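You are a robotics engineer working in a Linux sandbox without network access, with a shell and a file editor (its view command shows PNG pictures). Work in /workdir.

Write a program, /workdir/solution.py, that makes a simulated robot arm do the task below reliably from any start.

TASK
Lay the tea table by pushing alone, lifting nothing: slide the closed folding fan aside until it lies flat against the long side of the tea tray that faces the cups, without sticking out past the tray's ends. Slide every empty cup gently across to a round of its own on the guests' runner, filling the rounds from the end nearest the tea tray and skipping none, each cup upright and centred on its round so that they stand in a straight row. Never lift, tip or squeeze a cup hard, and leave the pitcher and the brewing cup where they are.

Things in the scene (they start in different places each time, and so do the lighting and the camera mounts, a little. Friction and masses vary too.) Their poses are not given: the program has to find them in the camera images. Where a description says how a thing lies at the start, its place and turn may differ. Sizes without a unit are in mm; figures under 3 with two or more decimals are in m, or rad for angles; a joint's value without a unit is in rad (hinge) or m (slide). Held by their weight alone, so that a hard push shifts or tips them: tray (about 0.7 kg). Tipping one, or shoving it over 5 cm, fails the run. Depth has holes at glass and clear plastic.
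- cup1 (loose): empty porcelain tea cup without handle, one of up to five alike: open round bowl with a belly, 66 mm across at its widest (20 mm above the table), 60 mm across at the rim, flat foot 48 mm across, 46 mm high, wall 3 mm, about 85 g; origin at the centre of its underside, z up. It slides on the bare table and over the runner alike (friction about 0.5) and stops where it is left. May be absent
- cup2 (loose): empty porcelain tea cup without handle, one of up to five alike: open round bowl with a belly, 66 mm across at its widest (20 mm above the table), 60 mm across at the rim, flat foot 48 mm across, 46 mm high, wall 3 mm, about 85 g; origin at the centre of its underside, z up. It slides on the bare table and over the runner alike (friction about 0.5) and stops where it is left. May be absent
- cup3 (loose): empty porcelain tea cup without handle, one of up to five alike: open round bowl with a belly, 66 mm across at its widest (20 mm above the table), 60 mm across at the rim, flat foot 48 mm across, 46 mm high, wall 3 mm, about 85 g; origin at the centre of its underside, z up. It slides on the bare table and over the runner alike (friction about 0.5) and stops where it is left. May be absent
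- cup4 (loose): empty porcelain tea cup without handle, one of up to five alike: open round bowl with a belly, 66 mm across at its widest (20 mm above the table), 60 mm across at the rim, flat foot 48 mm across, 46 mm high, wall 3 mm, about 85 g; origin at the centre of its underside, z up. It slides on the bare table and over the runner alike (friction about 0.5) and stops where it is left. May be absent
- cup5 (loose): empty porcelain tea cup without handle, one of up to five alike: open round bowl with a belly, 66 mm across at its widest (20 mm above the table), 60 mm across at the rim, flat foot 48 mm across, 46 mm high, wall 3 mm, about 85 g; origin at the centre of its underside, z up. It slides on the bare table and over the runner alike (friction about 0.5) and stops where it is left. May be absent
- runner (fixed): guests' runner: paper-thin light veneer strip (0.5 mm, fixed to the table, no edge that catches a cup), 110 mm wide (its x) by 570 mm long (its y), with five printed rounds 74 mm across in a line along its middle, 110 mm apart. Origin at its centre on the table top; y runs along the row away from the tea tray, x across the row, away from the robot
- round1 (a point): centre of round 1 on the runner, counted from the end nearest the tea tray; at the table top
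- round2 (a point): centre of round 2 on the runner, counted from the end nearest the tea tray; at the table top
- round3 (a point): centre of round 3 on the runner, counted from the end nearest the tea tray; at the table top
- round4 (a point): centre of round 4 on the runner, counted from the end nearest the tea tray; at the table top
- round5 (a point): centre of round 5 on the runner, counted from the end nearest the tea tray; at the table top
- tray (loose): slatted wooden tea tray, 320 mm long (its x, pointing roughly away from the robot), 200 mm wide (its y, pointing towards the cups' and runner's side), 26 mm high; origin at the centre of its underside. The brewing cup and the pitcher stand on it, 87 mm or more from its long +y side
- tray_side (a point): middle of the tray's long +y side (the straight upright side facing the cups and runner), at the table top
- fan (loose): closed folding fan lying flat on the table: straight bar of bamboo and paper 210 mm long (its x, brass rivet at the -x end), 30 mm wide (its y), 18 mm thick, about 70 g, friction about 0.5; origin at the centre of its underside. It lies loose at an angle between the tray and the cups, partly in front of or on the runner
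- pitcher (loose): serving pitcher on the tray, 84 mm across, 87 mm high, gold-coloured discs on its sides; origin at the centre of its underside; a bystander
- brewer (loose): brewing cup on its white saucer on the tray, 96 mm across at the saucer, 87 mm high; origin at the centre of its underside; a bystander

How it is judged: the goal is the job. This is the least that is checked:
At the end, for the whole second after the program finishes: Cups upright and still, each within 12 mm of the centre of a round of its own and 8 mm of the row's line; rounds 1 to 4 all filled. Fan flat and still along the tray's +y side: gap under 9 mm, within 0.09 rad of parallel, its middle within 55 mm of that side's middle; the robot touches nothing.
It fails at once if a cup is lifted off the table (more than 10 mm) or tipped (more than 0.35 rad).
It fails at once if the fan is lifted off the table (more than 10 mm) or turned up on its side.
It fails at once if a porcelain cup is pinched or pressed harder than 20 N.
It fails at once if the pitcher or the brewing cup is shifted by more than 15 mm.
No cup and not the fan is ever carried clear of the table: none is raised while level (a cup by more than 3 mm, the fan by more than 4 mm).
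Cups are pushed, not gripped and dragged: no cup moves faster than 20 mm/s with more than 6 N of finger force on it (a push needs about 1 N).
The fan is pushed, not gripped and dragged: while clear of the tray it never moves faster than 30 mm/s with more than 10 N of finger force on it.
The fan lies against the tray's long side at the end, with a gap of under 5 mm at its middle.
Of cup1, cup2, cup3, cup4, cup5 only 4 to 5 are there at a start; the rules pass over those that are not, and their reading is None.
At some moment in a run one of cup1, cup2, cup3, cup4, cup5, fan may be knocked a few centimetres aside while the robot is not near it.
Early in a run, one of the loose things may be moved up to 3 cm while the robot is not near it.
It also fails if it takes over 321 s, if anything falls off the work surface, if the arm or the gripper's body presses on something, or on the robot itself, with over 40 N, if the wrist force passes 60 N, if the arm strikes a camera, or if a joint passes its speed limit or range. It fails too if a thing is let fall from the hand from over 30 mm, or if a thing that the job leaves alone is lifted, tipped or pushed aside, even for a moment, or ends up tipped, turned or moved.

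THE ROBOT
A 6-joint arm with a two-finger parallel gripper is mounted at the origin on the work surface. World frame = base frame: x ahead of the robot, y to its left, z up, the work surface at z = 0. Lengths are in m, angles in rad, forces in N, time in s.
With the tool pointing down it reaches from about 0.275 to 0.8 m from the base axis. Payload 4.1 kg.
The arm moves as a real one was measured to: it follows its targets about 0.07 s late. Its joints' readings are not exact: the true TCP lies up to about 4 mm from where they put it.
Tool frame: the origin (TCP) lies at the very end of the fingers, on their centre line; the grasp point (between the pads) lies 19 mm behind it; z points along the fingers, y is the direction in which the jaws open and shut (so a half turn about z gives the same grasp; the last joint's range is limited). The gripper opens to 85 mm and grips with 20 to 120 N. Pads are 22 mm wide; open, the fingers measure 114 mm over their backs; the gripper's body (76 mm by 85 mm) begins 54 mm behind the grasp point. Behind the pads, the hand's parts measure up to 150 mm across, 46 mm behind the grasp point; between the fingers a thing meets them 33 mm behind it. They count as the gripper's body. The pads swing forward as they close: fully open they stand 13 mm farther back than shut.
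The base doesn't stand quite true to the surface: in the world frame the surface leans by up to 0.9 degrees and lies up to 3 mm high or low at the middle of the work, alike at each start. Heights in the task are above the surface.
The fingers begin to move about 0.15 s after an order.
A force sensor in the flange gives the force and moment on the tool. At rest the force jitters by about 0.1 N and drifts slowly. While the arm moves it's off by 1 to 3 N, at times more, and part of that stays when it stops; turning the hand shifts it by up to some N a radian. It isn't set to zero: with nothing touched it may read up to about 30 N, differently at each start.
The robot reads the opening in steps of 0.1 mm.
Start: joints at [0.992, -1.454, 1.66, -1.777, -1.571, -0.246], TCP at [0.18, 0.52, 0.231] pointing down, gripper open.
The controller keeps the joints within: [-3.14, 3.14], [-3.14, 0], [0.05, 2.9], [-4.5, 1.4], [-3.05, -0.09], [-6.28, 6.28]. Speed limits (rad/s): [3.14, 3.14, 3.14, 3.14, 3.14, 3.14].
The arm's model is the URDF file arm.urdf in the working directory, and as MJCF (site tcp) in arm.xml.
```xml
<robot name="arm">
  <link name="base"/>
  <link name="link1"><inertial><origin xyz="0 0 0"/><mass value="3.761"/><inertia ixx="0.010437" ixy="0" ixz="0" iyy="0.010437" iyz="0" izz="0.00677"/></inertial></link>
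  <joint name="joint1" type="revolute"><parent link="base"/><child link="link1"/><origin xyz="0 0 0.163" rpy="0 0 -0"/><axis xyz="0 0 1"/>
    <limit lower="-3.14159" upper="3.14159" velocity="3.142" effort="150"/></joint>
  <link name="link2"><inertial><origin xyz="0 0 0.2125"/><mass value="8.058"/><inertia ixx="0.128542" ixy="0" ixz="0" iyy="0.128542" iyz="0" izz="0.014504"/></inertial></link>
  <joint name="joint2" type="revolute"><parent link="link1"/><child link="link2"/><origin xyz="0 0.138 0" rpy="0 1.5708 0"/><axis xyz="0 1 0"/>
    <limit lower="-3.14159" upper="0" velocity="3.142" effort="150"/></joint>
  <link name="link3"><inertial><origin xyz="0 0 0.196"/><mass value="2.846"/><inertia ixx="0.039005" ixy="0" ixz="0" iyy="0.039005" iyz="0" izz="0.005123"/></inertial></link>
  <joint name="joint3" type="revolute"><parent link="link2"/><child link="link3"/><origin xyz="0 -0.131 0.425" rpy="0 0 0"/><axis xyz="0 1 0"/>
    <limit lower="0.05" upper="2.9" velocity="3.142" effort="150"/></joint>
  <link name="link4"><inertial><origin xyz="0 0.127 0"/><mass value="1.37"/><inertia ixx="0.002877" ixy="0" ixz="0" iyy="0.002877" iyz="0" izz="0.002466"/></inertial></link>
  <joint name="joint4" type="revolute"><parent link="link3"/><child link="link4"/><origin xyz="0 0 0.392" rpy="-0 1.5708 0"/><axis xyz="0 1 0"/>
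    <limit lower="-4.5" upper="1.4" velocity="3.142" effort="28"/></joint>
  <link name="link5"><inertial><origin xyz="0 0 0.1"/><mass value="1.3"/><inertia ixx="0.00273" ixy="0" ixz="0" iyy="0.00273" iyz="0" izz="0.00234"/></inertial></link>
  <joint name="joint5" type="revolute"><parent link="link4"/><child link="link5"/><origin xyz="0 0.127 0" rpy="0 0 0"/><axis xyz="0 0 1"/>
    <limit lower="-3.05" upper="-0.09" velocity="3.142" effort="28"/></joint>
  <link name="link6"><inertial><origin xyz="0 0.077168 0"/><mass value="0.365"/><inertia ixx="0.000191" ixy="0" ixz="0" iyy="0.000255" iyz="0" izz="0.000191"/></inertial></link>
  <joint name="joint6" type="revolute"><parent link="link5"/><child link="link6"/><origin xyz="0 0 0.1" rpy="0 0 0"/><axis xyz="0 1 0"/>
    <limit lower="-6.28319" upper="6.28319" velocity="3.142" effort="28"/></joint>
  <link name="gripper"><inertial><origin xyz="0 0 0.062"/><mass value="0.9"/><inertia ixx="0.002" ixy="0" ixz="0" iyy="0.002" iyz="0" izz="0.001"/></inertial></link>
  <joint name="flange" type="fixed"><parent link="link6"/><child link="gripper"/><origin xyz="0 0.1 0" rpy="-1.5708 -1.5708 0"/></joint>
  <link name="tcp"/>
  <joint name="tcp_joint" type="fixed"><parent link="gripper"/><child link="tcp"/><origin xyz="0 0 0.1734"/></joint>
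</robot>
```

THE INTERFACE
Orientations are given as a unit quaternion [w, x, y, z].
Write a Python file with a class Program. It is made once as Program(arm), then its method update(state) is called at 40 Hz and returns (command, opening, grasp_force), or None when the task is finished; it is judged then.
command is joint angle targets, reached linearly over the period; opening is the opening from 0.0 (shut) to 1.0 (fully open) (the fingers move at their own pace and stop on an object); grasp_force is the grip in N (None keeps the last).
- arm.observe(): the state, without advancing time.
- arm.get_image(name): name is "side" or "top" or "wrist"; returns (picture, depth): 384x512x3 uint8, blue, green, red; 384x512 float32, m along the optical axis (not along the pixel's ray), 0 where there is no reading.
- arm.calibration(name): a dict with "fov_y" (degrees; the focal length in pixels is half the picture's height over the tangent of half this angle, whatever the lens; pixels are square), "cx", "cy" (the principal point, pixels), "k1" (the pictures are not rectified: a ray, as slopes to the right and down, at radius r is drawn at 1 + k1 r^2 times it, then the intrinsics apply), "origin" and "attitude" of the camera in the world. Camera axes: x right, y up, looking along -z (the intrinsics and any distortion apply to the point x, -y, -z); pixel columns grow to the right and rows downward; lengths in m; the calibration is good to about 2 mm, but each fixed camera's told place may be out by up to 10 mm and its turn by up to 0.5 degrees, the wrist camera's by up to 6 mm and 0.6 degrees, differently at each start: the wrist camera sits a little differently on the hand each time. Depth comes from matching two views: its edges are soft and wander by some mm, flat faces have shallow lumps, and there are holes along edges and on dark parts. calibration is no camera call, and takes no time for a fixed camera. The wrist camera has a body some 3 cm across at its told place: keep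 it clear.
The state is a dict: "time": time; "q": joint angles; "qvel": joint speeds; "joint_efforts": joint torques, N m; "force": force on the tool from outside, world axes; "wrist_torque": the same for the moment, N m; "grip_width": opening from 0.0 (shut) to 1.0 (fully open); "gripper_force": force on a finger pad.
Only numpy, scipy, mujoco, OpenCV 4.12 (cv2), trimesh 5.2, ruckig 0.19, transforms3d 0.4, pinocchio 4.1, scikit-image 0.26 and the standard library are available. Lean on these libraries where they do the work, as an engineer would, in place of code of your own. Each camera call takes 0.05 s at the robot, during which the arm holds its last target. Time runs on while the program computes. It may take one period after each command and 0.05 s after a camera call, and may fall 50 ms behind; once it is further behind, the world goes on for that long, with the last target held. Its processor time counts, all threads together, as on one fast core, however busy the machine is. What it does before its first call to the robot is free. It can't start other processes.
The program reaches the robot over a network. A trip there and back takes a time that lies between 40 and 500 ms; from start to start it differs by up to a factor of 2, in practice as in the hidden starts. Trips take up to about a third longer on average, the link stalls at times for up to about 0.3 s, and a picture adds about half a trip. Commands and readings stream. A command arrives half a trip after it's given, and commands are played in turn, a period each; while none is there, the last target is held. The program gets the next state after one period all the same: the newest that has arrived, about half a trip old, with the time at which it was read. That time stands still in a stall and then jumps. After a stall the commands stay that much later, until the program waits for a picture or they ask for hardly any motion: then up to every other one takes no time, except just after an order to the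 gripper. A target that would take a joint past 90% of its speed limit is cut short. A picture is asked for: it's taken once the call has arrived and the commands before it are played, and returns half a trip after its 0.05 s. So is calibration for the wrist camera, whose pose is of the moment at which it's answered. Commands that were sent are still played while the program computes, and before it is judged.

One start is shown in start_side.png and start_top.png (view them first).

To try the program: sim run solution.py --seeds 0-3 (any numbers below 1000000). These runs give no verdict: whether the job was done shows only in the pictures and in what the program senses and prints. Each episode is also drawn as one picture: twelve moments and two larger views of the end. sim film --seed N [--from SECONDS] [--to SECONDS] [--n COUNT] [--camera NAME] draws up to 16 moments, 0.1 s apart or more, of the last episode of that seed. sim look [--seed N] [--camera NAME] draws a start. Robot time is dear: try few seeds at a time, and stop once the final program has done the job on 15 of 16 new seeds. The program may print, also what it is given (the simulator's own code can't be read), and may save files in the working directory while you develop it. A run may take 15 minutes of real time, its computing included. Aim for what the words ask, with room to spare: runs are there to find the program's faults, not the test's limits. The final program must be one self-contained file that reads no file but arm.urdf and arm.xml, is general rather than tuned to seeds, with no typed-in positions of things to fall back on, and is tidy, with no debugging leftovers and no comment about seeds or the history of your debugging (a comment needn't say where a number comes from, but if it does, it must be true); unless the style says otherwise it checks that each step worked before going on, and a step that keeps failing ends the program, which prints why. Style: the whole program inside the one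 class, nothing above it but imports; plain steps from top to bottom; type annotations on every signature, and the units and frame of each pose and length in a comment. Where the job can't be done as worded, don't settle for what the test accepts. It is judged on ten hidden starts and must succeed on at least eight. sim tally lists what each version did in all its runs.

View /workdir/start_side.png

View /workdir/start_top.png

```bash
cd /workdir; ls -la; cat arm.xml; sim --help; nproc
```

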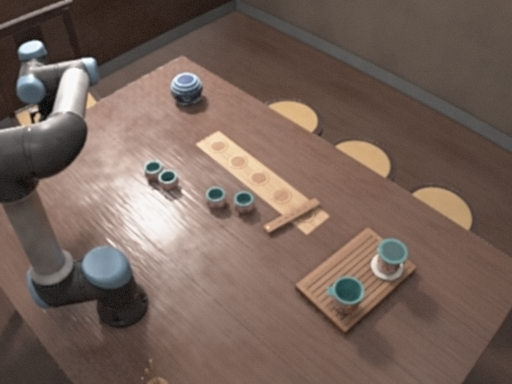

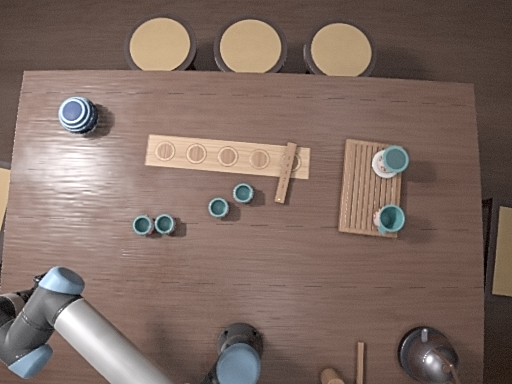

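```text
total 552
drwxr-xr-x  3 agent agent   4096 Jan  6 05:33 .
drwxr-xr-x 23 root  root    4096 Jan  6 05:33 ..
-rw-r--r--  1 agent agent   2853 Jan  1  1970 arm.urdf
-rw-r--r--  1 agent agent   1908 Jan  1  1970 arm.xml
drwxr-xr-x  2 agent agent   4096 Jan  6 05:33 pics
-rw-r--r--  1 agent agent 261094 Jan  1  1970 start_side.png
-rw-r--r--  1 agent agent 280164 Jan  1  1970 start_top.png
<mujoco model="arm">
  <compiler angle="radian" eulerseq="XYZ"/>
  <worldbody>
    <body name="link1" pos="0 0 0.163" euler="0 0 -0">
      <joint name="joint1" axis="0 0 1" range="-3.14159 3.14159" armature="2.92"/>
      <inertial pos="0 0 0" mass="3.761" fullinertia="0.010437 0.010437 0.00677 0 0 0"/>
      <body name="link2" pos="0 0.138 0" euler="0 1.5708 0">
        <joint name="joint2" axis="0 1 0" range="-3.14159 0" armature="2.92"/>
        <inertial pos="0 0 0.2125" mass="8.058" fullinertia="0.128542 0.128542 0.014504 0 0 0"/>
        <body name="link3" pos="0 -0.131 0.425" euler="0 0 0">
          <joint name="joint3" axis="0 1 0" range="0.05 2.9" armature="2.59"/>
          <inertial pos="0 0 0.196" mass="2.846" fullinertia="0.039005 0.039005 0.005123 0 0 0"/>
          <body name="link4" pos="0 0 0.392" euler="-0 1.5708 0">
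            <joint name="joint4" axis="0 1 0" range="-4.5 1.4" armature="0.302"/>
            <inertial pos="0 0.127 0" mass="1.37" fullinertia="0.002877 0.002877 0.002466 0 0 0"/>
            <body name="link5" pos="0 0.127 0" euler="0 0 0">
              <joint name="joint5" axis="0 0 1" range="-3.05 -0.09" armature="0.297"/>
              <inertial pos="0 0 0.1" mass="1.3" fullinertia="0.00273 0.00273 0.00234 0 0 0"/>
              <body name="link6" pos="0 0 0.1" euler="0 0 0">
                <joint name="joint6" axis="0 1 0" range="-6.28319 6.28319" armature="0.292"/>
                <inertial pos="0 0.077168 0" mass="0.365" fullinertia="0.000191 0.000255 0.000191 0 0 0"/>
                <body name="gripper" pos="0 0.1 0" euler="-1.5708 -1.5708 0">
                  <inertial pos="0 0 0.062" mass="0.9" diaginertia="0.002 0.002 0.001"/>
                  <site name="tcp" pos="0 0 0.1734"/>
                </body>
              </body>
            </body>
          </body>
        </body>
      </body>
    </body>
  </worldbody>
</mujoco>usage: sim [-h] {run,look,film,tally} ...

positional arguments:
  {run,look,film,tally}

options:
  -h, --help            show this help message and exit
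4
```

```bash
cd /workdir; sim run --help; sim look --help; sim film --help; sim tally; for s in 1 2 3 4 5 6; do sim look --seed $s --camera top; done; ls pics
```

```text
usage: sim run [-h] [--seeds SEEDS] [--film] program

positional arguments:
  program

options:
  -h, --help     show this help message and exit
  --seeds SEEDS
  --film
usage: sim look [-h] [--seed SEED] [--camera CAMERA]

options:
  -h, --help       show this help message and exit
  --seed SEED
  --camera CAMERA
usage: sim film [-h] [--seed SEED] [--from START] [--to STOP] [--n N]
                [--camera CAMERA]

options:
  -h, --help       show this help message and exit
  --seed SEED
  --from START
  --to STOP
  --n N
  --camera CAMERA
no runs yet
picture: /workdir/pics/look_1.png
picture: /workdir/pics/look_2.png
picture: /workdir/pics/look_3.png
picture: /workdir/pics/look_4.png
picture: /workdir/pics/look_5.png
picture: /workdir/pics/look_6.png
look_1.png
look_2.png
look_3.png
look_4.png
look_5.png
look_6.png
```

```bash
cd /workdir; for s in 7 8 9 10 11 12; do sim look --seed $s --camera top; done; python -c "
import cv2,numpy as np
im=[cv2.imread(f'pics/look_{i}.png') for i in range(1,13)]
print(im[0].shape)
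cv2.imwrite('m.png',np.vstack([np.hstack(im[i*3:i*3+3]) for i in range(4)]))"
```

View /workdir/m.png

```text
picture: /workdir/pics/look_7.png
picture: /workdir/pics/look_8.png
picture: /workdir/pics/look_9.png
picture: /workdir/pics/look_10.png
picture: /workdir/pics/look_11.png
picture: /workdir/pics/look_12.png
(384, 512, 3)
```

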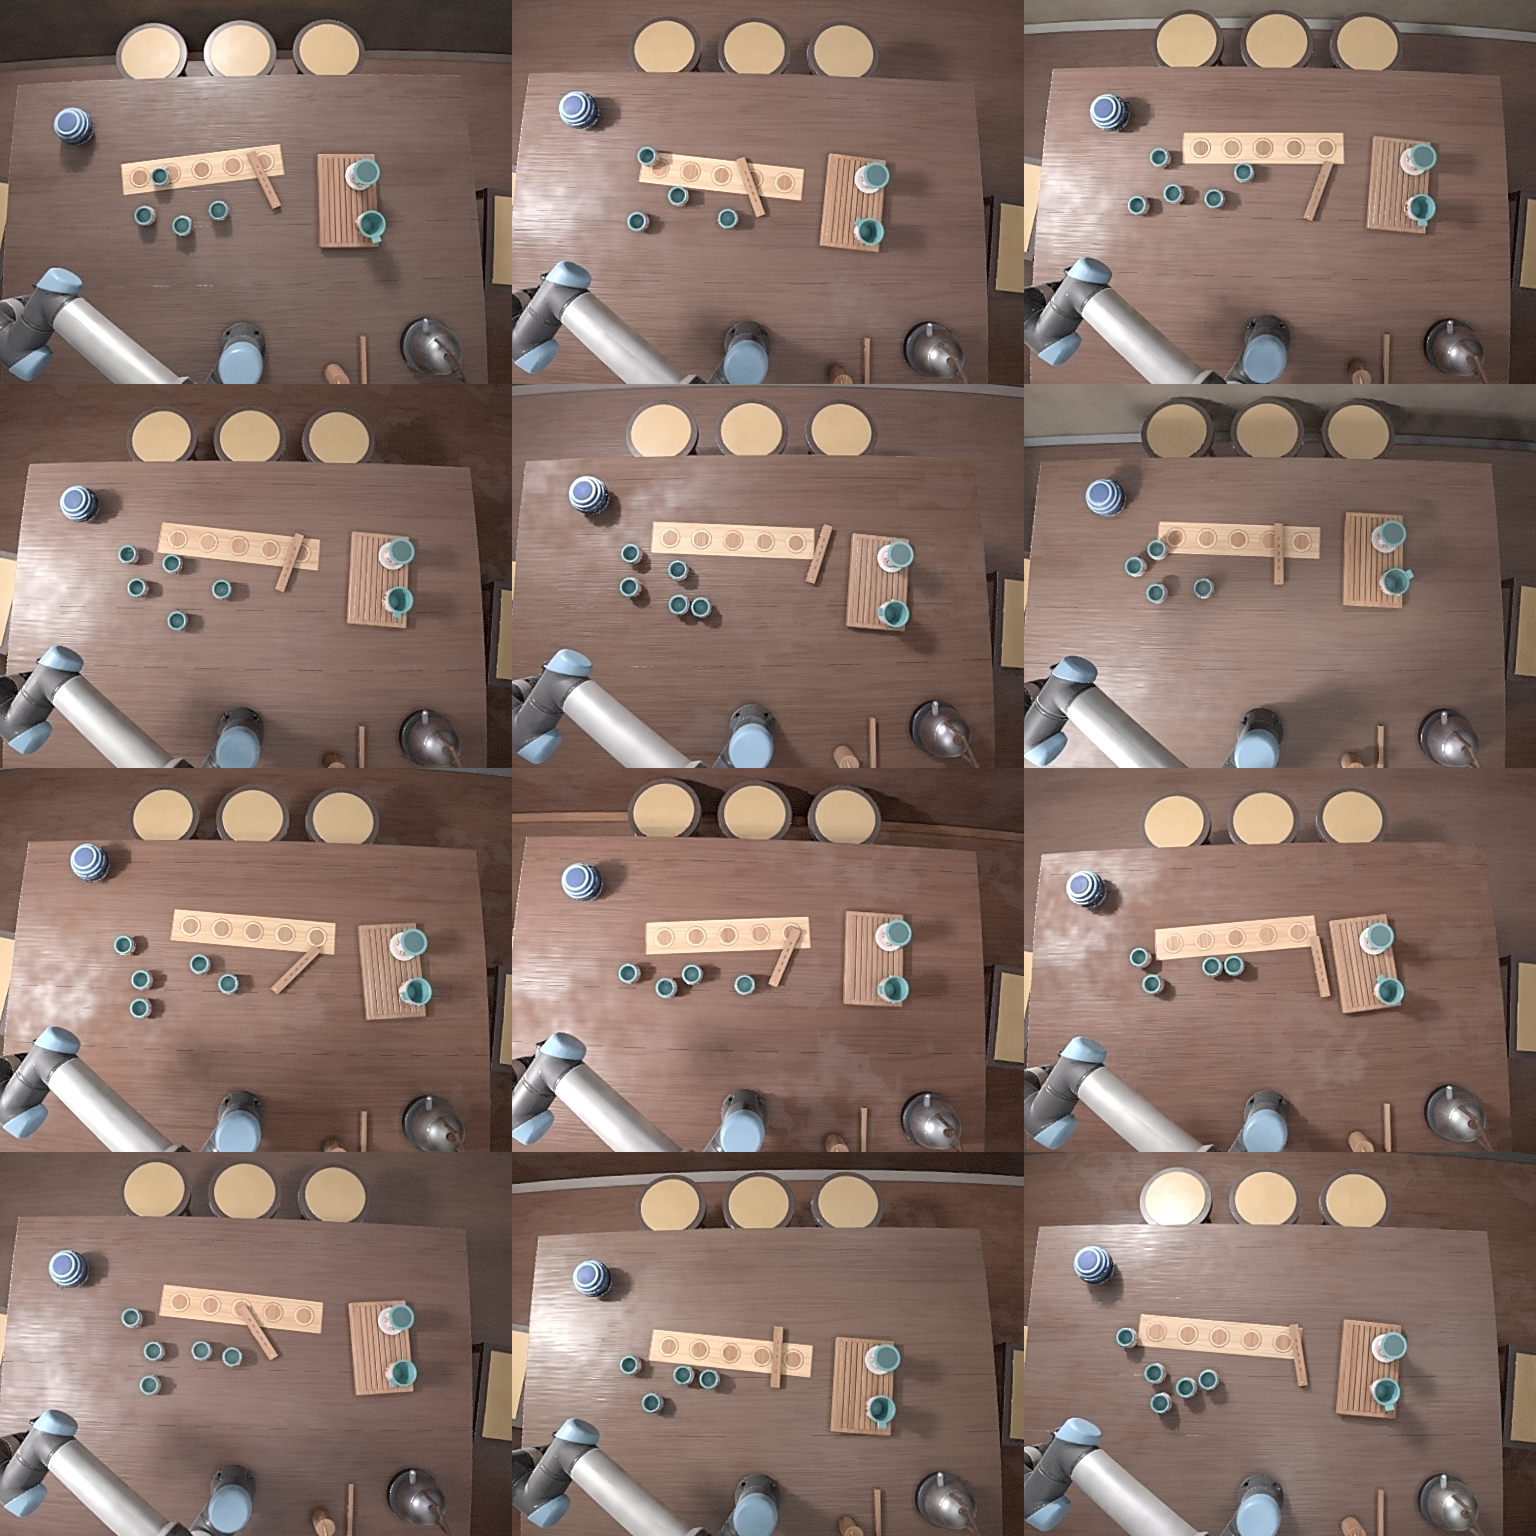

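```bash
cd /workdir; mkdir -p data; cat > probe.py <<'E'
import numpy as np, mujoco, pickle, time, os
from scipy.spatial.transform import Rotation as Rot
class Program:
    def __init__(s, arm):
        s.m=mujoco.MjModel.from_xml_path('arm.xml'); s.d=mujoco.MjData(s.m); s.arm=arm; s.g=s.run(); s.rec=[]; s.op=1.0
    def fk(s,q):
        s.d.qpos[:]=q; mujoco.mj_kinematics(s.m,s.d); mujoco.mj_comPos(s.m,s.d)
        T=np.eye(4); T[:3,:3]=s.d.site_xmat[0].reshape(3,3); T[:3,3]=s.d.site_xpos[0]; return T
    def ik(s,p,R,q):
        q=q.copy(); J=np.zeros((6,6))
        for i in range(20):
            T=s.fk(q); e=np.r_[p-T[:3,3],Rot.from_matrix(R@T[:3,:3].T).as_rotvec()]
            if abs(e).max()<1e-6: break
            mujoco.mj_jacSite(s.m,s.d,J[:3],J[3:],0); q+=np.linalg.solve(J,e)
        return q
    def move(s,p,yaw,T,tilt=(0,0)):
        R1=(Rot.from_rotvec([tilt[0],tilt[1],0])*Rot.from_euler('z',yaw)*Rot.from_euler('x',np.pi))
        A=s.fk(s.q); R0=Rot.from_matrix(A[:3,:3]); rv=(R1*R0.inv()).as_rotvec(); n=int(T*40)
        for i in range(1,n+1):
            u=i/n; u=u**3*(10-15*u+6*u*u)
            s.q=s.ik(A[:3,3]+u*(np.array(p)-A[:3,3]),(Rot.from_rotvec(u*rv)*R0).as_matrix(),s.q); yield
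        for i in range(12): yield
    def shot(s,n):
        t=s.arm.observe()['time']; im,dp=s.arm.get_image(n); t1=s.arm.observe()['time']; c=s.arm.calibration(n); st=s.arm.observe()
        s.rec.append(dict(n=n,im=im,dp=dp,c=c,st=st,T=s.fk(st['q']),Tc=s.fk(s.q),op=s.op)); print(n,t,t1,st['time'],np.round(st['q']-s.q,5),st['force'])
    def run(s):
        s.q=np.array(s.st['q']); print(s.fk(s.q))
        for n in ['top','side','wrist']: s.shot(n); print(s.rec[-1]['c'])
        T=s.fk(s.q); c=s.rec[-1]['c']
        print('cam in tool',T[:3,:3].T@(np.array(c['origin'])-T[:3,3]), T[:3,:3].T@Rot.from_quat(c['attitude'],scalar_first=True).as_matrix())
        y0=np.arctan2(T[1,0],T[0,0]); print(y0)
        for p,yaw,op in [((.5,.25,.25),0,1),((.5,.0,.25),0,1),((.5,-.25,.25),0,1),((.55,-.1,.25),1.57,.47),((.55,.2,.25),1.57,.47),((.55,.2,.25),3.1,.47),((.55,.2,.12),3.1,0),((.55,.2,.12),1.57,.47)]:
            s.op=op
            yield from s.move(p,yaw,2.5); s.shot('wrist')
        s.shot('top')
        pickle.dump(s.rec,open(f'data/p{len(os.listdir("data"))}.pkl','wb'))
    def update(s,st):
        s.st=st
        try: next(s.g)
        except StopIteration: return None
        return s.q,s.op,20
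E
sim run probe.py --seeds 1; ls data pics
```

```text
seed 1: ran (28.34 s)
  peaks (forces smoothed over 0.04 s; joint_speed as a share of its limit): {'wrist_N': 0.63, 'joint_speed': 0.36}
  printed:
    [[ 3.26679949e-01  9.45135022e-01 -2.02830260e-06  1.79658548e-01]
     [ 9.45135022e-01 -3.26679949e-01 -1.63291410e-05  5.19811121e-01]
     [-1.60958488e-05  3.41738312e-06 -1.00000000e+00  2.31294330e-01]
     [ 0.00000000e+00  0.00000000e+00  0.00000000e+00  1.00000000e+00]]
    top 0.0 0.2083 0.2083 [-1.e-05  1.e-05 -1.e-05  0.e+00  0.e+00  1.e-05] [  1.92834126 -14.36400974  -6.37800174]
    {'fov_y': 57.39031553706356, 'cx': 252.13335197894418, 'cy': 192.39533042001946, 'k1': -0.09166113991033356, 'origin': array([ 0.32909858, -0.03019004,  1.20024308]), 'attitude': array([-0.6980735 , -0.05101349,  0.05056636,  0.71241425])}
    side 0.2083 0.4667 0.4667 [-1.e-05 -1.e-05 -1.e-05  1.e-05  0.e+00  1.e-05] [  2.00830635 -14.21481036  -6.17722735]
    {'fov_y': 42.00425513066934, 'cx': 252.04258863457267, 'cy': 196.38214387271742, 'k1': -0.19799453508855466, 'origin': array([-0.24377277, -0.74300714,  1.26338024]), 'attitude': array([ 0.85976359,  0.31543991, -0.13316613, -0.37890767])}
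    wrist 0.4667 0.7417 0.8833 [-1.e-05 -1.e-05 -1.e-05  1.e-05 -1.e-05 -1.e-05] [  1.98660153 -14.27615442  -6.43140417]
    {'fov_y': 70.55814577220339, 'cx': 254.65370805812464, 'cy': 196.4360105620546, 'k1': 5.8664660600850924e-05, 'origin': array([0.21727461, 0.58730722, 0.3746196 ]), 'attitude': array([ 0.97476057, -0.14971972,  0.02567034, -0.16360581])}
    cam in tool [ 0.07607903  0.01350313 -0.14332644] [[ 4.24098717e-05  9.53855428e-01  3.00266249e-01]
     [ 9.99999439e-01 -3.58210657e-04  9.96686551e-04]
     [ 1.05825345e-03  3.00266038e-01 -9.53854909e-01]]
    1.238007673235948
    wrist 3.6833 3.9667 4.125 [-2.e-05  1.e-05  0.e+00  2.e-05 -1.e-05 -3.e-05] [ -2.35323061 -13.03991302  -7.01120784]
    wrist 6.9167 7.1917 7.3417 [ 3.e-05  1.e-05 -1.e-05 -0.e+00  2.e-05 -1.e-05] [ -2.15251202 -13.1795034   -6.08906642]
    wrist 10.15 10.4167 10.5667 [-3.e-05 -1.e-05 -1.e-05  1.e-05 -1.e-05 -1.e-05] [ -3.16988805 -14.06052915  -6.91421487]
    wrist 13.3667 13.6583 13.8 [-0.e+00 -0.e+00 -1.e-05 -1.e-05  1.e-05 -1.e-05] [  2.96549438 -13.2028263   -5.97512469]
    wrist 16.5917 16.8833 17.0167 [ 0.e+00  2.e-05 -1.e-05 -1.e-05 -0.e+00  0.e+00] [  3.04199781 -13.50117195  -6.32756481]
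    wrist 19.825 20.1 20.2417 [ 0.e+00  1.e-05  1.e-05 -0.e+00  1.e-05 -1.e-05] [ 1.88035417 -8.19114374 -6.60810451]
    wrist 23.0417 23.3333 23.4667 [ 0.e+00  0.e+00 -0.e+00 -1.e-05 -0.e+00  1.e-05] [ 2.67385222 -6.66976912 -5.32631866]
    wrist 26.2667 26.55 26.7 [-2.e-05  0.e+00 -1.e-05  1.e-05 -2.e-05 -1.e-05] [  3.48629544 -13.40746889  -6.43304337]
    top 26.7 26.975 26.975 [0.e+00 0.e+00 1.e-05 1.e-05 2.e-05 0.e+00] [  3.4802475  -13.44574608  -6.44924531]
seed 1 drawn, picture: /workdir/pics/film_1_1.png
1 run
data:
p0.pkl

pics:
film_1_1.png
look_1.png
look_10.png
look_11.png
look_12.png
look_2.png
look_3.png
look_4.png
look_5.png
look_6.png
look_7.png
look_8.png
look_9.png
```

```bash
cd /workdir; python -c "
import cv2,numpy as np,pickle
r=pickle.load(open('data/p0.pkl','rb'))
im=[x['im'] for x in r]
cv2.imwrite('m.png',np.vstack([np.hstack(im[i*3:i*3+3]) for i in range(4)]))
from scipy.spatial.transform import Rotation as Rot
out=[]
for x in r:
  c=x['c'];f=192/np.tan(np.radians(c['fov_y'])/2);v,u=np.mgrid[:384,:512];a=(u-c['cx'])/f;b=(v-c['cy'])/f;A,B=a,b
  for i in range(10):
    k=1+c['k1']*(A*A+B*B);A,B=a/k,b/k
  P=np.stack([A,-B,-np.ones_like(A)],-1)*x['dp'][...,None]@Rot.from_quat(c['attitude'],scalar_first=True).as_matrix().T+c['origin']
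  z=cv2.applyColorMap(np.clip((P[...,2]+.02)/.08*255,0,255).astype('uint8'),cv2.COLORMAP_TURBO);z[x['dp']==0]=0;out.append(z)
  if x['n']=='wrist':T=x['T'];print(T[:3,:3].T@(np.array(c['origin'])-T[:3,3]),Rot.from_matrix(T[:3,:3].T@Rot.from_quat(c['attitude'],scalar_first=True).as_matrix()).as_rotvec())
cv2.imwrite('m2.png',np.vstack([np.hstack(out[i*3:i*3+3]) for i in range(4)]))
"
```

View /workdir/m.png

View /workdir/m2.png

```text
[ 0.07608094  0.0134954  -0.14331458] [2.05779365 2.05736716 0.31731274]
[ 0.07607689  0.01349145 -0.14332513] [2.0577986  2.05739448 0.3172974 ]
[ 0.07607412  0.01351904 -0.14331208] [2.05773519 2.05738989 0.31730668]
[ 0.07609239  0.01348268 -0.14330398] [2.05781079 2.05733502 0.31731369]
[ 0.07608248  0.01349726 -0.14330759] [2.05778489 2.05737092 0.31733571]
[ 0.07607954  0.01349249 -0.14331959] [2.05778597 2.05735536 0.3172986 ]
[ 0.07607963  0.01349753 -0.14332208] [2.05776616 2.05735597 0.31734383]
[ 0.07608223  0.01349682 -0.14331506] [2.05779931 2.05734198 0.3173069 ]
[ 0.07609496  0.01349116 -0.14331335] [2.05780489 2.05734964 0.31728604]
```

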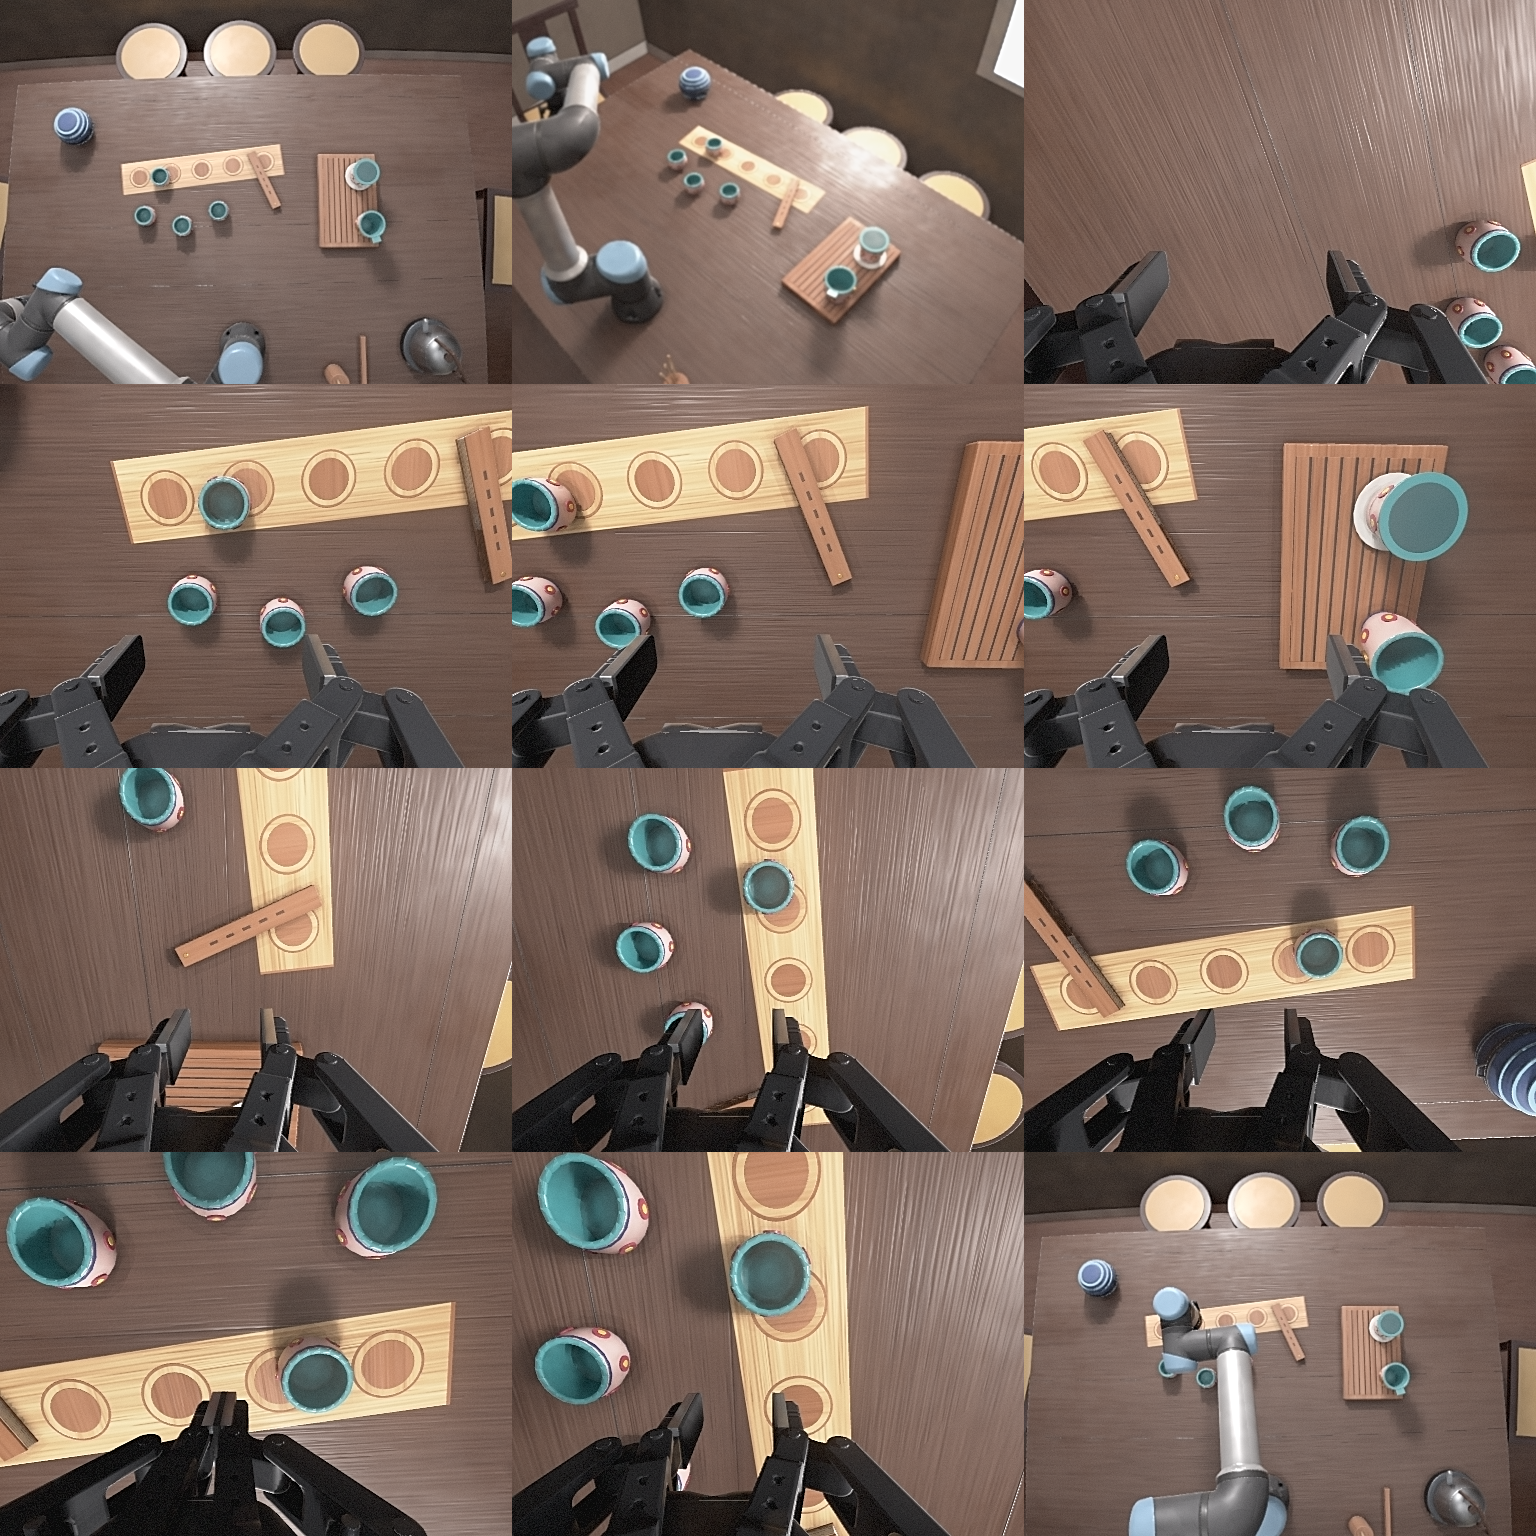

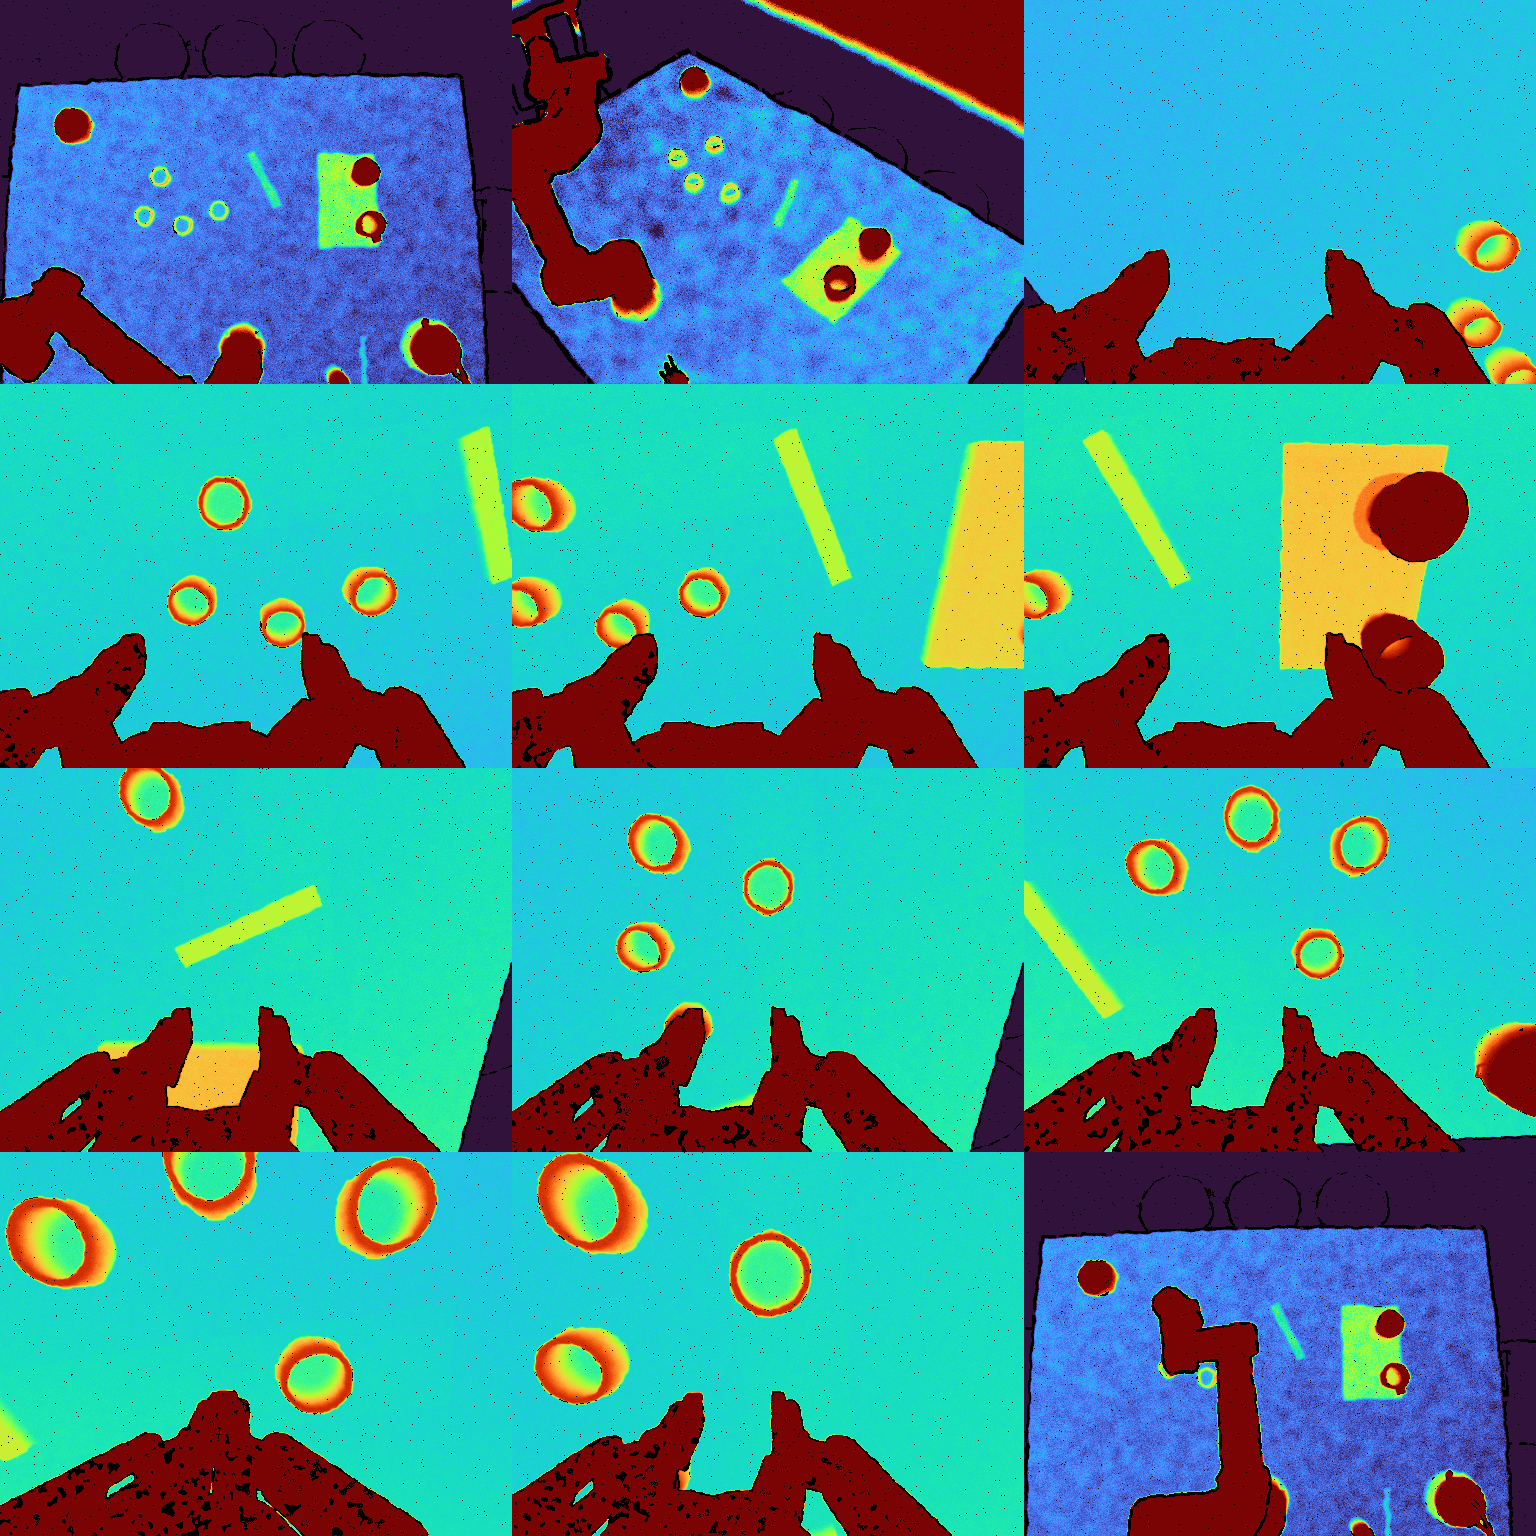

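```bash
cd /workdir; cat > an.py <<'E'
import cv2,numpy as np,pickle,sys
from scipy.spatial.transform import Rotation as Rot
from scipy.optimize import least_squares
np.set_printoptions(precision=2,suppress=True,linewidth=150)
r=pickle.load(open(sys.argv[1],'rb'))
V=[]
for x in r:
  if x['n']!='wrist': continue
  c=x['c'];f=192/np.tan(np.radians(c['fov_y'])/2);v,u=np.mgrid[:384,:512];A=(u-c['cx'])/f;B=(v-c['cy'])/f
  ray=np.stack([A,-B,-np.ones_like(A)],-1);R=Rot.from_quat(c['attitude'],scalar_first=True).as_matrix();o=np.array(c['origin'])
  Pc=ray*x['dp'][...,None];P=Pc@R.T+o
  m=(x['dp']>0)&(abs(P[...,2])<.02)
  for t in (.006,.003,.002):
    pl=np.linalg.lstsq(np.c_[P[m][:,:2]-[.55,0],np.ones(m.sum())],P[m][:,2],rcond=None)[0];h=P[...,2]-((P[...,:2]-[.55,0])@pl[:2]+pl[2]);m=(x['dp']>0)&(abs(h)<t)
  hsv=cv2.cvtColor(x['im'],cv2.COLOR_BGR2HSV);im=x['im'].astype(int)
  teal=((im[...,1]-im[...,2]>12)&(im[...,0]-im[...,2]>6)).astype('uint8')
  cups=[]
  for ct in cv2.findContours(teal,cv2.RETR_EXTERNAL,cv2.CHAIN_APPROX_NONE)[0]:
    if len(ct)<80: continue
    ct=ct[:,0];d=ray[ct[:,1],ct[:,0]]@R.T;t=((o[:2]-[.55,0])@pl[:2]+pl[2]+.046-o[2])/(d[:,2]-d[:,:2]@pl[:2]);p=o+t[:,None]*d
    s=least_squares(lambda a:np.linalg.norm(p[:,:2]-a[:2],axis=1)-a[2],[*p[:,:2].mean(0),.03],loss='cauchy',f_scale=.001)
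    if abs(s.x[2]-.03)<.003 and s.fun.std()<.0012: cups.append(s.x); print('   cup',s.x*1e3,s.fun.std()*1e3)
  print('plane',pl*1e3,h[m].std()*1e3,'TCP',x['T'][:3,3])
  T=x['T'];Q=(P-T[:3,3])@T[:3,:3];Q=Q[(x['dp']>0)&(Q[...,2]>-.04)&(Q[...,2]<.02)&(abs(Q[...,0])<.03)]
  img=np.zeros((300,1000,3),'uint8')
  for q in Q*4000: img[int(200+q[2])%300,int(300+q[1])%1000]=255;img[int(200+q[2])%300,int(800+q[0])]=255
  cv2.line(img,(0,200),(1000,200),(0,0,255));[cv2.line(img,(a,0),(a,300),(0,0,255)) for a in (300,800,844,756)]
  V.append(dict(img=img,T=T,R=R,o=o,Pc=Pc[m][::500],cups=[(np.array([*a[:2],(a[:2]-[.55,0])@pl[:2]+pl[2]+.046])-o)@R for a in cups]))
cv2.imwrite('m.png',np.vstack([V[i]['img'] for i in (1,4,7,8)]))
V=V[1:]
def res(a,show=False):
  out=[];C=[]
  for i,v in enumerate(V):
    R=v['R']@Rot.from_rotvec(a[:3]).as_matrix();o=v['o']+v['T'][:3,:3]@[a[3],a[4],0]
    P=v['Pc']*(1+a[8])@R.T+o;e=P[:,2]-(P[:,:2]-[.55,0])@a[5:7]-a[7];out.append(e*.2)
    if show:print('plane res',e.mean()*1e3,e.std()*1e3)
    C+=[R@c*(1+a[8])+o for c in v['cups']]
  C=np.array(C);D=np.linalg.norm(C[:,None]-C,axis=2)<.03;E=C-D@C/D.sum(1)[:,None]
  if show:print(np.c_[C,E]*1e3)
  return np.r_[np.concatenate(out),E[:,:2].ravel()]
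s=least_squares(res,np.zeros(9));print(s.x*1e3);res(s.x,True)
E
python an.py data/p0.pkl
```

View /workdir/m.png

```text
   cup [398.76 192.55  30.6 ] 0.7634505186600217
   cup [434.45 321.22  30.42] 0.6837087514698921
plane [ 3.05 -2.75  3.08] 0.7635862065645969 TCP [0.18 0.52 0.23]
   cup [397.59 196.66  30.57] 0.4276761844238317
   cup [432.75 325.54  30.56] 0.3929786229230836
   cup [447.07  75.36  30.14] 0.489536623047966
   cup [565.89 274.87  29.33] 0.4026159890577655
plane [6.45 2.   3.67] 0.7976618071994537 TCP [0.5  0.25 0.25]
   cup [445.21  75.61  30.51] 0.4058180388264123
plane [6.7  1.36 4.82] 0.7964706749487014 TCP [0.5  0.   0.25]
plane [6.56 0.32 5.76] 0.7874461767310772 TCP [ 0.5  -0.25  0.25]
plane [ 6.22 -6.21  4.59] 0.7874807002142228 TCP [ 0.55 -0.1   0.25]
   cup [396.77 187.79  30.51] 0.3997415087455606
   cup [564.64 266.35  29.33] 0.39657449544167384
   cup [431.71 316.58  30.56] 0.42811902031351423
plane [ 5.85 -5.08  5.4 ] 0.7924908670702262 TCP [0.55 0.2  0.25]
   cup [572.55 265.22  28.98] 0.39186024850075984
   cup [454.58  65.86  30.45] 0.3561805576380398
   cup [440.16 315.98  30.37] 0.4204690126913029
   cup [405.15 187.07  30.35] 0.38125981107187096
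plane [13.21 -5.78  5.49] 0.7961168002080299 TCP [0.55 0.2  0.25]
   cup [572.82 265.83  29.66] 0.2777677354185366
   cup [454.48  66.19  30.4 ] 0.27500868413986934
   cup [440.15 316.38  30.57] 0.24851901281348757
plane [13.98 -6.11  5.65] 0.7206589348912464 TCP [0.55 0.2  0.12]
   cup [397.63 188.52  30.36] 0.2592109366953561
   cup [565.5  266.75  29.73] 0.25451606141783106
   cup [432.6  316.94  30.55] 0.2748215249980919
plane [ 5.75 -4.89  5.4 ] 0.7155287719940546 TCP [0.55 0.2  0.12]
[ 3.18 -1.06 -8.57  2.71  3.9   9.88 -2.66  4.88 -0.62]
plane res 0.014302606298127558 0.8224455346596029
plane res -0.021782570291874706 0.7924604925959123
plane res 0.16247647662235606 0.8425755420920976
plane res -0.028698644267527603 0.7746597514295013
plane res -0.06843961867676422 0.7491837215311108
plane res 0.010109058744895592 0.8672706092211468
plane res 0.04438324656945115 0.768952875102055
plane res -0.08391379397031914 0.7211830015688784
[[401.19 192.96  48.87  -0.21  -0.06   0.01]
 [437.34 321.47  49.    -0.14   0.06   0.07]
 [449.68  71.35  49.54  -0.17  -0.01  -0.05]
 [569.99 269.8   50.37   0.18  -0.12   0.02]
 [449.79  71.45  49.7   -0.07   0.09   0.11]
 [401.32 192.95  48.89  -0.08  -0.07   0.03]
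 [569.7  270.13  50.33  -0.11   0.22  -0.02]
 [437.25 321.38  48.98  -0.24  -0.03   0.05]
 [569.29 269.7   50.35  -0.51  -0.22   0.01]
 [449.83  71.4   49.57  -0.03   0.04  -0.02]
 [437.38 321.48  48.9   -0.1    0.07  -0.03]
 [401.38 192.92  48.81  -0.03  -0.1   -0.05]
 [569.96 269.82  50.36   0.15  -0.09   0.02]
 [450.12  71.25  49.55   0.27  -0.11  -0.04]
 [437.77 321.39  48.79   0.28  -0.01  -0.14]
 [401.72 193.26  48.87   0.32   0.24   0.01]
 [570.09 270.13  50.3    0.29   0.21  -0.04]
 [437.67 321.32  48.98   0.19  -0.09   0.05]]
```

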